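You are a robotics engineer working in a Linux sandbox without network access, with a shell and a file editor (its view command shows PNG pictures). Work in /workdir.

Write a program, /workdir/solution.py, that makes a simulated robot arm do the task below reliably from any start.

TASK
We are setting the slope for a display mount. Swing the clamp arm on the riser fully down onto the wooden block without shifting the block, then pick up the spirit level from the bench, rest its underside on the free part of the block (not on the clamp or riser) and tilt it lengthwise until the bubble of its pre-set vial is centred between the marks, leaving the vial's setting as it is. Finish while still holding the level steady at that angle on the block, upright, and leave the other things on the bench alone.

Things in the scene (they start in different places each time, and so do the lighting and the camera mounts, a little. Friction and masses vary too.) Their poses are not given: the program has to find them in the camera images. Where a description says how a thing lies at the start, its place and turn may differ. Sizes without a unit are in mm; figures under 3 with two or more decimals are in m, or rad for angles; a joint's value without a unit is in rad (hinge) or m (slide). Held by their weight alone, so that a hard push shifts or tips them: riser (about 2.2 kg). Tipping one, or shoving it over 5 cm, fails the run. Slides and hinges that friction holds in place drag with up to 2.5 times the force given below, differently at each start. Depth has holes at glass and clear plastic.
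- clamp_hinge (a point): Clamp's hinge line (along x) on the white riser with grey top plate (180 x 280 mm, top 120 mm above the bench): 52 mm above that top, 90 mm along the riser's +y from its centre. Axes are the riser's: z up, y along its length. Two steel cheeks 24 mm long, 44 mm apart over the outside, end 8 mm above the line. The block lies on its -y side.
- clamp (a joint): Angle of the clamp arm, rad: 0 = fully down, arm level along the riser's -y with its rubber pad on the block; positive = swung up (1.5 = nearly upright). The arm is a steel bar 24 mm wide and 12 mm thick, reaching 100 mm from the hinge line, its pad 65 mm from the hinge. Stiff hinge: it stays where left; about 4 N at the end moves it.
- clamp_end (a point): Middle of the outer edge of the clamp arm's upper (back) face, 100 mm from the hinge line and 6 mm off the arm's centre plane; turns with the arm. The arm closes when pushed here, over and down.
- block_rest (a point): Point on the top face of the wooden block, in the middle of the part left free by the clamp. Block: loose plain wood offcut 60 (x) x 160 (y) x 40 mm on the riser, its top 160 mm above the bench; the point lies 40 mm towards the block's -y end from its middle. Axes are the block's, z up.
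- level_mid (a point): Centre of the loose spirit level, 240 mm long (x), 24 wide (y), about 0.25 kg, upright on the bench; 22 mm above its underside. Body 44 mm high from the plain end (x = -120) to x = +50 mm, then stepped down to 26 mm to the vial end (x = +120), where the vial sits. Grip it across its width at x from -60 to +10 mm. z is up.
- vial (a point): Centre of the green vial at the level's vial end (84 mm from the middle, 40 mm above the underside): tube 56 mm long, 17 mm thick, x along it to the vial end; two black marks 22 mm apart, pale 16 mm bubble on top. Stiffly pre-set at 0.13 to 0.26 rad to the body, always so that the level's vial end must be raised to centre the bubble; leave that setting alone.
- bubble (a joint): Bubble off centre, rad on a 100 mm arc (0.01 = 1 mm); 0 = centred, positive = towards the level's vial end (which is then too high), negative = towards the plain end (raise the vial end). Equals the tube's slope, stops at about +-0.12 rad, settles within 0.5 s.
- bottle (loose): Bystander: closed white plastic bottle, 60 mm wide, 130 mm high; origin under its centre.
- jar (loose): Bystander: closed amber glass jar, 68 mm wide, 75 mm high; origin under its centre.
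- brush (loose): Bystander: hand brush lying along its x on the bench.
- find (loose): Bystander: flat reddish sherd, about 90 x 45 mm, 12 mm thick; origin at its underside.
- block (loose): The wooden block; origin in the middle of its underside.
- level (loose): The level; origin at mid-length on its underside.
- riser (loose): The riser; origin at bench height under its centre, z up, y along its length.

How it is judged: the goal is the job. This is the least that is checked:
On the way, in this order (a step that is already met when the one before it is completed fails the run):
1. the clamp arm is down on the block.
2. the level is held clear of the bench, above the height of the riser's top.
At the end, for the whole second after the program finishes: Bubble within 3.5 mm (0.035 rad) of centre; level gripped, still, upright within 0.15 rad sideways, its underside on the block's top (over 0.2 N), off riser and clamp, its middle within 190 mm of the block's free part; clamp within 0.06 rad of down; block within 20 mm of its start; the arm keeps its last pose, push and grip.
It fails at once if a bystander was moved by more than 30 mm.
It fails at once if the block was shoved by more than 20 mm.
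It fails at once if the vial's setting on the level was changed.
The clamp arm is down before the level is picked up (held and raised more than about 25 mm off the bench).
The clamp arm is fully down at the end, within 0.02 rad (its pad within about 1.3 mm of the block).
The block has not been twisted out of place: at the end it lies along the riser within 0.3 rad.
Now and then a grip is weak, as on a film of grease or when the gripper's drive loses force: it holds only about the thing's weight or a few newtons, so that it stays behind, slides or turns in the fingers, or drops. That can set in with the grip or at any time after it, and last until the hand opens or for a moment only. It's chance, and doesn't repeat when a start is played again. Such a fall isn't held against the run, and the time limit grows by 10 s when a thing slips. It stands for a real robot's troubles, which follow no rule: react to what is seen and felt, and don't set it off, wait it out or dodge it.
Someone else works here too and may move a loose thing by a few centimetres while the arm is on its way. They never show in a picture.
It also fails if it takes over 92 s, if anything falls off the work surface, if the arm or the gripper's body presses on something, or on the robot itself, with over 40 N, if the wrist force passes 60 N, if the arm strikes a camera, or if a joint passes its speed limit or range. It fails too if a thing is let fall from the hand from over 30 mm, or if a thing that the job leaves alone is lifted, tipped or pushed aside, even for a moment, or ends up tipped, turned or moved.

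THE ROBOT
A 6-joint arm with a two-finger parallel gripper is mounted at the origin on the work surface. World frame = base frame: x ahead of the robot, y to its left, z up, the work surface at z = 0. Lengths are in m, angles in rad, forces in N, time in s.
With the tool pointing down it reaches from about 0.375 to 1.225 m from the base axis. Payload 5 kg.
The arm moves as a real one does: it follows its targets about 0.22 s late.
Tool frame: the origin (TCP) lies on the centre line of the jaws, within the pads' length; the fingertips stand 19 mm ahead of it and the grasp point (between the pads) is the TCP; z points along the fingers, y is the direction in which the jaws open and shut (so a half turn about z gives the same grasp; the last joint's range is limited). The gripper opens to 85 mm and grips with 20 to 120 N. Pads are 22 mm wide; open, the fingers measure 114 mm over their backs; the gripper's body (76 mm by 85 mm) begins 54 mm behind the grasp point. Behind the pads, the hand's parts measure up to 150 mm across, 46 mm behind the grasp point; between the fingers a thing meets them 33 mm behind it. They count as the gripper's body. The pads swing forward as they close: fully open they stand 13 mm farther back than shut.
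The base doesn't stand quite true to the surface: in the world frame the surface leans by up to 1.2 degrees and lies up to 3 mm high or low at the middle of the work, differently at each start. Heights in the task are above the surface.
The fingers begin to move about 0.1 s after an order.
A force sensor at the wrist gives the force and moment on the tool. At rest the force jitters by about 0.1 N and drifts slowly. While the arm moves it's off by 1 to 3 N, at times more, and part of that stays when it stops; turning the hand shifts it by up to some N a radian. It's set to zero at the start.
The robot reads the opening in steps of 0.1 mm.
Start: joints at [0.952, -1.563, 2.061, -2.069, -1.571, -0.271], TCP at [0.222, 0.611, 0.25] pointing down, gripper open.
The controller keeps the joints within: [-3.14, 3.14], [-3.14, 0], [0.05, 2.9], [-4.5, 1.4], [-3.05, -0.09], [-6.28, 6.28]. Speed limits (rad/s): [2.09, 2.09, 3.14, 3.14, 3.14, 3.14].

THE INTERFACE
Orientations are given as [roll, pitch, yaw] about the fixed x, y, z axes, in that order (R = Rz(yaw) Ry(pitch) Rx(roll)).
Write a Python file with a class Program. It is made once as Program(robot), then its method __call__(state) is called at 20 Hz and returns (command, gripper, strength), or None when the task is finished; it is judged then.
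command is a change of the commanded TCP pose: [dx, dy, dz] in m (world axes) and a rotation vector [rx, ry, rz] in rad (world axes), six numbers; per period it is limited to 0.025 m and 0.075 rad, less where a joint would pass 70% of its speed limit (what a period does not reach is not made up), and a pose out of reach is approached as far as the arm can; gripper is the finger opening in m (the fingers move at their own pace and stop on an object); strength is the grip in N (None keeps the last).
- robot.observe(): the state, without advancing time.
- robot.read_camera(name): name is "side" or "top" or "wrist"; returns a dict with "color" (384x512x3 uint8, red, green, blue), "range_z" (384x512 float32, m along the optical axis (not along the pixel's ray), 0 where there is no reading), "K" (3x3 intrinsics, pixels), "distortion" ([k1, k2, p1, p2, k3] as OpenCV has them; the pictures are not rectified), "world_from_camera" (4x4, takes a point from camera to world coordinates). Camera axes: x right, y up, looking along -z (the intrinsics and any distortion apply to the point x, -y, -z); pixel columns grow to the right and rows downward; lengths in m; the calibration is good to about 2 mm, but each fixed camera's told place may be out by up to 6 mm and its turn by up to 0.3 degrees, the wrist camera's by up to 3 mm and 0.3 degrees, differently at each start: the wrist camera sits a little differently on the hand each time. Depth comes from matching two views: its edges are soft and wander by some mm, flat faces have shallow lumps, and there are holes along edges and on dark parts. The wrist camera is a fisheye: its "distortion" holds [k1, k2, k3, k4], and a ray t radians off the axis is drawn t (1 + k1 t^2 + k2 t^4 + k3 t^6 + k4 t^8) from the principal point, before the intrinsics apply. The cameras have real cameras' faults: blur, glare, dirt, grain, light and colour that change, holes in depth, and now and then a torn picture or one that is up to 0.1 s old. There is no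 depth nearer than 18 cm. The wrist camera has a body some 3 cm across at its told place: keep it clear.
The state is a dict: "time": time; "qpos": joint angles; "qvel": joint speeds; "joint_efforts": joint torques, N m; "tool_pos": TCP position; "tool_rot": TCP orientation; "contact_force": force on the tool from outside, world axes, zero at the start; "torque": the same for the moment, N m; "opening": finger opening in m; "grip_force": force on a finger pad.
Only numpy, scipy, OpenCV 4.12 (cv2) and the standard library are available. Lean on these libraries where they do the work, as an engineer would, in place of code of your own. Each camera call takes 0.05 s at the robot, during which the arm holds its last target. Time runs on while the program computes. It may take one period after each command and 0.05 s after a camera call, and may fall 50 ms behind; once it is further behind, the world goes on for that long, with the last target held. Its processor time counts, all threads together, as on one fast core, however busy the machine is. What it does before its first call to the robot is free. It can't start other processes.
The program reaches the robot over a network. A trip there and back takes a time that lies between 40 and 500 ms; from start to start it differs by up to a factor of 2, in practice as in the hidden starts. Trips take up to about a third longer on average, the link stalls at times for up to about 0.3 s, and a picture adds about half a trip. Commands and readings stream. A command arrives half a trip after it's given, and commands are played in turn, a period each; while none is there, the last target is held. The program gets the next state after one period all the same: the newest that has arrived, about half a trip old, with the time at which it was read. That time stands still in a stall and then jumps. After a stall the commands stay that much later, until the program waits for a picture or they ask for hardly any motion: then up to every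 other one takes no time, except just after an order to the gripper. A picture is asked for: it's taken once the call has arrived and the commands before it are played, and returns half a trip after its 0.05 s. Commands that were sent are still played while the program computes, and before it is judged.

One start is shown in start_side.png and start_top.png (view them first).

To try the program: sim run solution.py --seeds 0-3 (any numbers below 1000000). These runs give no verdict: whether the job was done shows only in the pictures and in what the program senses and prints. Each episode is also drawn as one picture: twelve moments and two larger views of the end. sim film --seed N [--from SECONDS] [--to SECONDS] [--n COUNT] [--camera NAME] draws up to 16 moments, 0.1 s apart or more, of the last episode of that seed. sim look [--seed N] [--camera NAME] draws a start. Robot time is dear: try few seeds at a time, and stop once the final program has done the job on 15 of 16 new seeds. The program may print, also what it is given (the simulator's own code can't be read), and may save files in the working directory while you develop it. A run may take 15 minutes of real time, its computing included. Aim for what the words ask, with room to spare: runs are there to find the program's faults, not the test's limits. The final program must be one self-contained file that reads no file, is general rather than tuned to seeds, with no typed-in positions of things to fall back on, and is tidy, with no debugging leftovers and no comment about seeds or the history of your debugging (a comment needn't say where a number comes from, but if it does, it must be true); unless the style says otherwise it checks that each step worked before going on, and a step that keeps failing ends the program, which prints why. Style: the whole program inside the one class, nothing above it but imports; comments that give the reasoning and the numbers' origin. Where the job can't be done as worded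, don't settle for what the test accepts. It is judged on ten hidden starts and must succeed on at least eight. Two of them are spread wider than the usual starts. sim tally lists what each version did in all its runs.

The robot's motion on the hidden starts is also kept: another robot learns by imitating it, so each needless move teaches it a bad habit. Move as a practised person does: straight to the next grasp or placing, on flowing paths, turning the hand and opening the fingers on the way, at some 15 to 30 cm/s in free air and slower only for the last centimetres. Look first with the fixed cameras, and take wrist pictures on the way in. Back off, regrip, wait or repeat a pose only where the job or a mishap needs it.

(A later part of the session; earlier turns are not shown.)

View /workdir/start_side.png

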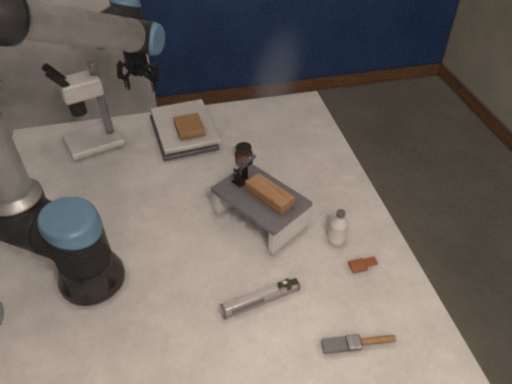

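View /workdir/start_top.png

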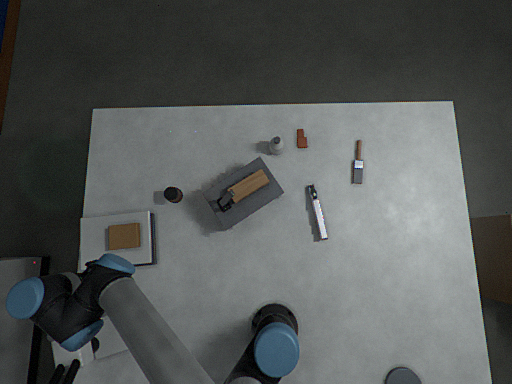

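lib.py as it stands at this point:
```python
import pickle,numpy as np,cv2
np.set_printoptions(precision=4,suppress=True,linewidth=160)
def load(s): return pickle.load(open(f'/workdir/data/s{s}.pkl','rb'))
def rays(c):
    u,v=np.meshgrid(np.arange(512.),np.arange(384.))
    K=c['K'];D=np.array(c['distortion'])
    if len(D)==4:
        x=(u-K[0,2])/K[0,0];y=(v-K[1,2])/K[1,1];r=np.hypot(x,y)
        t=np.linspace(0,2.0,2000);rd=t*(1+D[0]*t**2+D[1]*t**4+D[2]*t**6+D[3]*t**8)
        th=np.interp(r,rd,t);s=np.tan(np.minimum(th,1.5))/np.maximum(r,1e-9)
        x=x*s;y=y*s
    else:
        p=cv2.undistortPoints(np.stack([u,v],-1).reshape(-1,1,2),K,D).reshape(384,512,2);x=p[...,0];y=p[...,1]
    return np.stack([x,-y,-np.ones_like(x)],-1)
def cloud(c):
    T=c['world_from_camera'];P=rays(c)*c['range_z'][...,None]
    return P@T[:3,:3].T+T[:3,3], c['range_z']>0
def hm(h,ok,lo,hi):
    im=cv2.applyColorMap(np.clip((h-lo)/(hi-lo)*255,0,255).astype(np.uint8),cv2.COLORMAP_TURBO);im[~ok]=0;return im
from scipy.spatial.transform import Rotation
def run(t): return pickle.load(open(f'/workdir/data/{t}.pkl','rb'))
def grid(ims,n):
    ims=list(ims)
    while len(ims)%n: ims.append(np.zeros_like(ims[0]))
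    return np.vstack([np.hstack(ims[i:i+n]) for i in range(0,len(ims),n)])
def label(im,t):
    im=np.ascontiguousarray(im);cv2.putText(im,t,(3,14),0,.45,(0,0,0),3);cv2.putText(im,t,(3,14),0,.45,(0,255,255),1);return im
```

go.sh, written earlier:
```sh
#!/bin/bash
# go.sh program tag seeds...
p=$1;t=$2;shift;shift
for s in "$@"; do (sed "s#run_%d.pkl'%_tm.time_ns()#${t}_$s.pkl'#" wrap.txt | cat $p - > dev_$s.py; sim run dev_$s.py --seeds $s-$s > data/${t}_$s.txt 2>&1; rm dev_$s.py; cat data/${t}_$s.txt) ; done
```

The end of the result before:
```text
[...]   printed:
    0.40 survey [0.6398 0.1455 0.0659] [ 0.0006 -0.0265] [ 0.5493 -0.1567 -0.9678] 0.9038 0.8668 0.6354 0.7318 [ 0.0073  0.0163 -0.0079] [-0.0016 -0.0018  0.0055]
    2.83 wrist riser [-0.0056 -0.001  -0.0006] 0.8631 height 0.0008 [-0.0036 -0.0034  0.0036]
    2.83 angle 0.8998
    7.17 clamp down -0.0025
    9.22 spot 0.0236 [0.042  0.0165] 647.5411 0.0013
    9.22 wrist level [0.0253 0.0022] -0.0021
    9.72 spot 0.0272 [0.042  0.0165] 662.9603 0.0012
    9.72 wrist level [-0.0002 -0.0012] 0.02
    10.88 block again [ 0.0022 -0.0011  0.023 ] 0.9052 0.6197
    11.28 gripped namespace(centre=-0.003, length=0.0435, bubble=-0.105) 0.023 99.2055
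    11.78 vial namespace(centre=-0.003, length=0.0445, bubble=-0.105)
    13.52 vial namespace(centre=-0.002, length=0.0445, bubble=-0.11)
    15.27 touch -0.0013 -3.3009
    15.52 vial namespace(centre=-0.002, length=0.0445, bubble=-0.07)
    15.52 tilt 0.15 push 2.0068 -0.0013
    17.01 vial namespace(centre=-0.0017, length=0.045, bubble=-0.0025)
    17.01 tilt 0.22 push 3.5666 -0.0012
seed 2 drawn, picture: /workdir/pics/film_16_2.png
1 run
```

```bash
cd /workdir; cat > v.py <<'E'
from lib import *
import sys
rows=[]
for t in sys.argv[1:]:
    L=run(t);w=[(c,st) for n,c,st in L['pics'] if n=='wrist'];ims=[]
    for c,st in w[2:]:
        ims.append(label(cv2.resize(c['color'][85:195,240:295,::-1],None,fx=4,fy=4,interpolation=cv2.INTER_CUBIC),'%s %.2f'%(t,st['time'])))
    ims=(ims+[np.zeros_like(ims[0])]*8)[:7]
    rows.append(np.hstack([cv2.resize(w[2][0]['color'][...,::-1],(587,440))]+ims))
cv2.imwrite('pics/v.png',np.vstack(rows))
E
python3 v.py b_0 b_1 b_2
```

View /workdir/pics/v.png

View /workdir/pics/film_16_2.png

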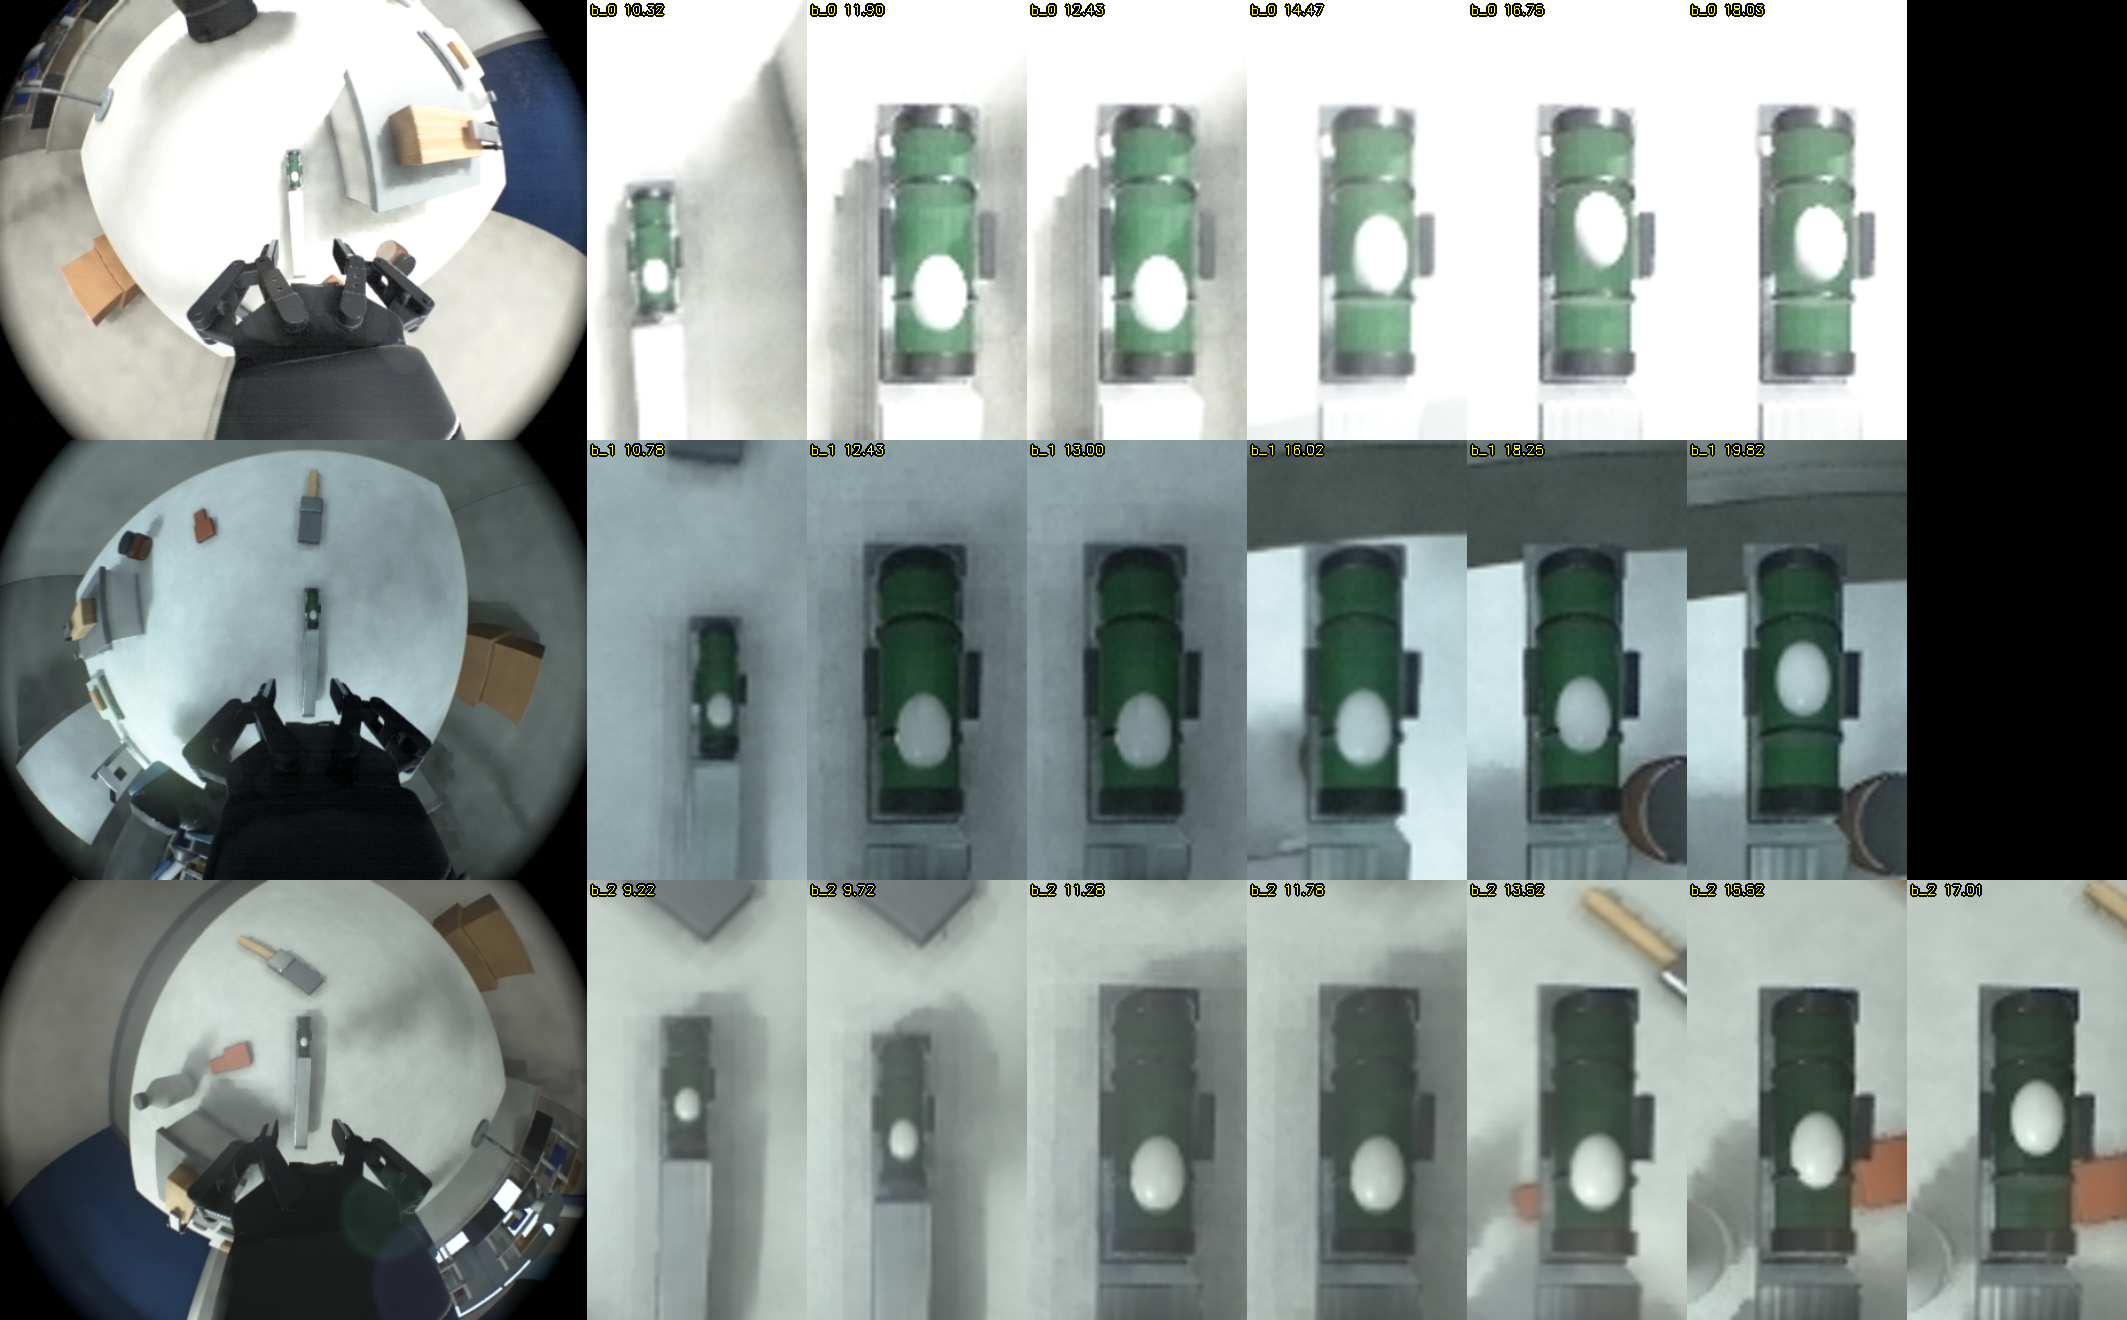

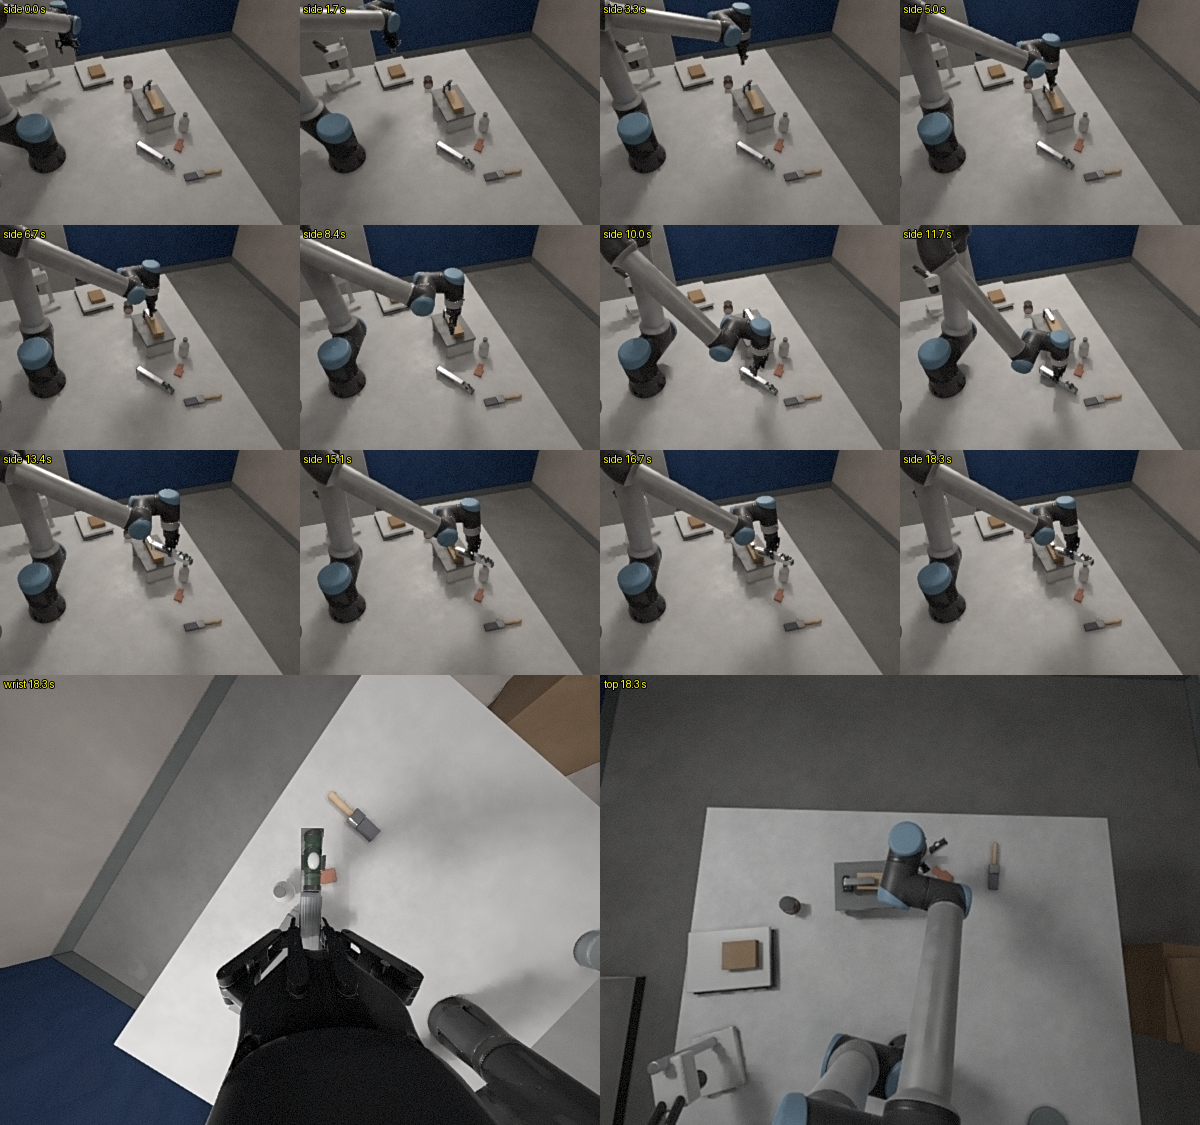

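```bash
cd /workdir; (./go.sh solution.py b 3 4 5 >/dev/null & ./go.sh solution.py b 6 7 8 >/dev/null & ./go.sh solution.py b 9 10 11 > /dev/null; wait); for s in 3 4 5 6 7 8 9 10 11; do grep -v -E "printed|1 run|survey|block again" data/b_$s.txt; done
```

```text
seed 3: ran (20.86 s, 0.09 s of it while the program computed)
  peaks (forces smoothed over 0.04 s; joint_speed as a share of its limit): {'wrist_N': 28.29, 'joint_speed': 0.3}; upsets: ['level was moved 25 mm at 10.3 s']
    2.89 wrist riser [0.0008 0.0062 0.0064] 0.8008 height -0.0034 [-0.0017  0.006  -0.0033]
    2.89 angle 1.1181
    8.49 clamp down -0.0002
    11.38 spot 0.1249 [0.0435 0.0165] 394.7663 -0.0029
    11.38 wrist level [ 0.002 -0.025] 0.0177
    11.96 spot 0.1366 [0.045  0.0165] 530.6234 -0.0026
    11.96 wrist level [-0.0003  0.0005] 0.0
    13.62 gripped namespace(centre=-0.0022, length=0.046, bubble=-0.1125) 0.0229 99.7697
    14.20 vial namespace(centre=-0.0022, length=0.046, bubble=-0.1125)
    15.98 vial namespace(centre=-0.0025, length=0.0455, bubble=-0.09)
    17.68 touch 0.0005 -3.0415
    18.02 vial namespace(centre=-0.0025, length=0.0455, bubble=-0.055)
    18.02 tilt 0.15 push 2.4522 0.0004
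    19.50 vial namespace(centre=-0.0022, length=0.046, bubble=-0.0025)
    19.50 tilt 0.205 push 3.525 0.0004
seed 3 drawn, picture: /workdir/pics/film_18_3.png
seed 4: ran (19.76 s, 0.24 s of it while the program computed)
  peaks (forces smoothed over 0.04 s; joint_speed as a share of its limit): {'wrist_N': 24.71, 'joint_speed': 0.34}
    3.29 wrist riser [ 0.0042  0.0014 -0.0058] 0.7898 height -0.0003 [ 0.0011  0.0005 -0.001 ]
    3.29 angle 1.1873
    7.24 clamp down 0.0025
    9.51 spot 0.2373 [0.0465 0.015 ] 496.795 -0.003
    9.51 wrist level [ 0.0125 -0.0039] 0.0077
    11.03 gripped namespace(centre=-0.0032, length=0.045, bubble=-0.1025) 0.023 99.1694
    11.55 vial namespace(centre=-0.003, length=0.0455, bubble=-0.105)
    13.77 vial namespace(centre=-0.003, length=0.0455, bubble=-0.105)
    15.37 touch -0.0002 -4.1065
    15.62 vial namespace(centre=-0.0032, length=0.045, bubble=-0.0725)
    15.62 tilt 0.15 push 2.9062 -0.0002
    17.14 vial namespace(centre=-0.003, length=0.0455, bubble=-0.01)
    17.14 tilt 0.2225 push 4.5427 0.0
    18.36 vial namespace(centre=-0.003, length=0.0455, bubble=0.0)
    18.36 tilt 0.2325 push 4.1435 0.0001
seed 4 drawn, picture: /workdir/pics/film_20_4.png
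seed 5: ran (22.37 s, 0.12 s of it while the program computed)
  peaks (forces smoothed over 0.04 s; joint_speed as a share of its limit): {'wrist_N': 26.7, 'joint_speed': 0.33}
    2.98 wrist riser [0.0036 0.0017 0.0016] 0.816 height -0.0022 [-0.0009 -0.0025 -0.0013]
    2.98 angle 0.7998
    8.08 clamp down -0.0017
    11.28 spot 0.1328 [0.0285 0.0165] 528.2285 0.0002
    11.28 wrist level [0.014  0.0061] -0.013
    12.89 gripped namespace(centre=-0.0102, length=0.044, bubble=-0.1075) 0.023 99.874
    13.44 vial namespace(centre=-0.0102, length=0.044, bubble=-0.1075)
    15.85 vial namespace(centre=-0.0105, length=0.0435, bubble=-0.105)
    17.80 touch -0.0011 -2.7431
    18.11 vial namespace(centre=-0.0105, length=0.0435, bubble=-0.095)
    18.11 tilt 0.15 push 2.9163 -0.0011
    19.77 vial namespace(centre=-0.0105, length=0.0445, bubble=-0.01)
    19.77 tilt 0.245 push 4.2593 -0.0009
    21.02 vial namespace(centre=-0.0105, length=0.0445, bubble=0.0)
    21.02 tilt 0.255 push 4.2368 -0.0008
seed 5 drawn, picture: /workdir/pics/film_23_5.png
seed 6: ran (21.13 s, 0.09 s of it while the program computed)
  peaks (forces smoothed over 0.04 s; joint_speed as a share of its limit): {'wrist_N': 27.52, 'joint_speed': 0.31}
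    3.32 wrist riser [0.003  0.0051 0.0054] 0.7418 height 0.0038 [-0.0037  0.0051  0.0061]
    3.32 angle 1.0784
    8.17 clamp down -0.0006
    10.83 spot 0.1219 [0.03  0.018] 578.5175 0.0007
    10.83 wrist level [0.0163 0.0021] -0.0283
    12.45 gripped namespace(centre=-0.0085, length=0.0435, bubble=-0.12) 0.0229 99.1117
    13.01 vial namespace(centre=-0.0087, length=0.043, bubble=-0.1175)
    14.82 vial namespace(centre=-0.009, length=0.0435, bubble=-0.115)
    16.48 touch 0.0005 -2.8807
    16.79 vial namespace(centre=-0.0092, length=0.043, bubble=-0.1025)
    16.79 tilt 0.15 push 2.8328 0.0005
    18.52 vial namespace(centre=-0.009, length=0.0455, bubble=-0.01)
    18.52 tilt 0.2525 push 4.7258 0.0006
    19.78 vial namespace(centre=-0.0092, length=0.045, bubble=0.0075)
    19.78 tilt 0.2625 push 4.4645 0.0008
seed 6 drawn, picture: /workdir/pics/film_19_6.png
seed 7: ran (21.25 s, 0.32 s of it while the program computed)
  peaks (forces smoothed over 0.04 s; joint_speed as a share of its limit): {'wrist_N': 26.48, 'joint_speed': 0.37}
    2.58 wrist riser [ 0.0043  0.0088 -0.0101] 0.8091 height 0.0029 [-0.004  -0.001   0.0055]
    2.58 angle 1.1465
    6.88 clamp down -0.001
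    9.92 spot 0.1126 [0.0435 0.0165] 486.6419 0.0005
    9.92 wrist level [0.0035 0.0001] 0.0053
    11.68 gripped namespace(centre=-0.0017, length=0.046, bubble=-0.1075) 0.023 99.0758
    12.25 vial namespace(centre=-0.0017, length=0.046, bubble=-0.1075)
    15.57 vial namespace(centre=-0.0025, length=0.0485, bubble=-0.065)
    18.73 Mishap: no support felt on the block
    Stopped: slip
seed 7 drawn, picture: /workdir/pics/film_21_7.png
seed 8: ran (18.27 s, 0.1 s of it while the program computed)
  peaks (forces smoothed over 0.04 s; joint_speed as a share of its limit): {'wrist_N': 28.76, 'joint_speed': 0.34}; upsets: ['level was moved 16 mm at 8.7 s']
    2.17 wrist riser [-0.0021  0.0037  0.01  ] 0.7908 height 0.0002 [ 0.0027 -0.0013 -0.0006]
    2.17 angle 0.8318
    6.22 clamp down -0.0009
    9.03 spot 0.1337 [0.0285 0.0165] 519.4046 -0.0006
    9.03 wrist level [ 0.0275 -0.0063] -0.0084
    9.65 spot 0.1359 [0.0465 0.015 ] 588.5568 -0.0005
    9.65 wrist level [-0.0085 -0.0003] 0.0
    11.28 gripped namespace(centre=-0.0022, length=0.046, bubble=-0.1125) 0.0229 98.9926
    11.84 vial namespace(centre=-0.002, length=0.0455, bubble=-0.115)
    14.86 vial namespace(centre=-0.002, length=0.0465, bubble=-0.035)
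    16.61 touch 0.0002 -3.2421
    16.93 vial namespace(centre=-0.002, length=0.0465, bubble=-0.005)
    16.93 tilt 0.15 push 2.3516 0.0001
seed 8 drawn, picture: /workdir/pics/film_25_8.png
seed 9: ran (22.72 s, 0.17 s of it while the program computed)
  peaks (forces smoothed over 0.04 s; joint_speed as a share of its limit): {'wrist_N': 23.65, 'joint_speed': 0.26}; upsets: ['level was moved 22 mm at 12.1 s']
    3.38 wrist riser [-0.0062 -0.0015 -0.0114] 0.854 height 0.0014 [ 0.0035 -0.0018 -0.0008]
    3.38 angle 0.7761
    10.23 clamp down -0.0021
    12.47 spot 0.0835 [0.0285 0.0165] 298.3648 0.0022
    12.47 wrist level [ 0.002  -0.0269] -0.0127
    13.02 spot 0.0862 [0.0465 0.0165] 509.5583 0.0021
    13.02 wrist level [-0.0085  0.0005] 0.0
    14.65 gripped namespace(centre=-0.0017, length=0.046, bubble=-0.1125) 0.023 99.0964
    15.19 vial namespace(centre=-0.0017, length=0.046, bubble=-0.1125)
    17.68 vial namespace(centre=-0.0017, length=0.046, bubble=-0.1075)
    19.43 touch -0.0006 -2.9298
    19.73 vial namespace(centre=-0.002, length=0.0455, bubble=-0.08)
    19.73 tilt 0.15 push 3.1489 -0.0006
    21.32 vial namespace(centre=-0.0017, length=0.046, bubble=-0.0075)
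    21.32 tilt 0.23 push 4.5082 -0.0003
seed 9 drawn, picture: /workdir/pics/film_17_9.png
seed 10: ran (18.59 s, 0.19 s of it while the program computed)
  peaks (forces smoothed over 0.04 s; joint_speed as a share of its limit): {'wrist_N': 26.43, 'joint_speed': 0.27}
    2.81 wrist riser [-0.0035  0.005   0.0135] 0.7956 height -0.0036 [ 0.002  -0.002  -0.0045]
    2.81 angle 0.9939
    6.81 clamp down 0.001
    9.42 spot 0.1418 [0.045 0.018] 548.5919 -0.0005
    9.42 wrist level [0.0088 0.002 ] -0.0094
    10.95 gripped namespace(centre=-0.0032, length=0.046, bubble=-0.1075) 0.023 98.9343
    11.47 vial namespace(centre=-0.0032, length=0.046, bubble=-0.1075)
    13.62 vial namespace(centre=-0.0032, length=0.046, bubble=-0.1025)
    15.43 touch -0.0014 -3.9267
    15.69 vial namespace(centre=-0.0032, length=0.046, bubble=-0.0725)
    15.69 tilt 0.15 push 3.069 -0.0014
    17.21 vial namespace(centre=-0.0032, length=0.047, bubble=0.0025)
    17.21 tilt 0.2225 push 3.9351 -0.0012
seed 10 drawn, picture: /workdir/pics/film_22_10.png
seed 11: ran (18.62 s, 0.12 s of it while the program computed)
  peaks (forces smoothed over 0.04 s; joint_speed as a share of its limit): {'wrist_N': 28.93, 'joint_speed': 0.3}
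    2.34 wrist riser [0.005  0.0017 0.0087] 0.7896 height -0.0043 [ 0.0022 -0.0038 -0.0045]
    2.34 angle 1.2252
    7.39 clamp down -0.0009
    9.97 spot 0.0995 [0.027  0.0165] 543.1576 -0.0026
    9.97 wrist level [0.0088 0.0045] -0.0123
    11.53 gripped namespace(centre=-0.0102, length=0.044, bubble=-0.1175) 0.023 99.6142
    12.05 vial namespace(centre=-0.0102, length=0.044, bubble=-0.1175)
    13.97 vial namespace(centre=-0.0105, length=0.0455, bubble=-0.055)
    15.78 touch -0.0007 -2.9017
    16.05 vial namespace(centre=-0.0105, length=0.0455, bubble=-0.015)
    16.05 tilt 0.15 push 2.5947 -0.0007
    17.28 vial namespace(centre=-0.0105, length=0.0455, bubble=-0.005)
    17.28 tilt 0.165 push 3.6098 -0.0008
seed 11 drawn, picture: /workdir/pics/film_24_11.png
```

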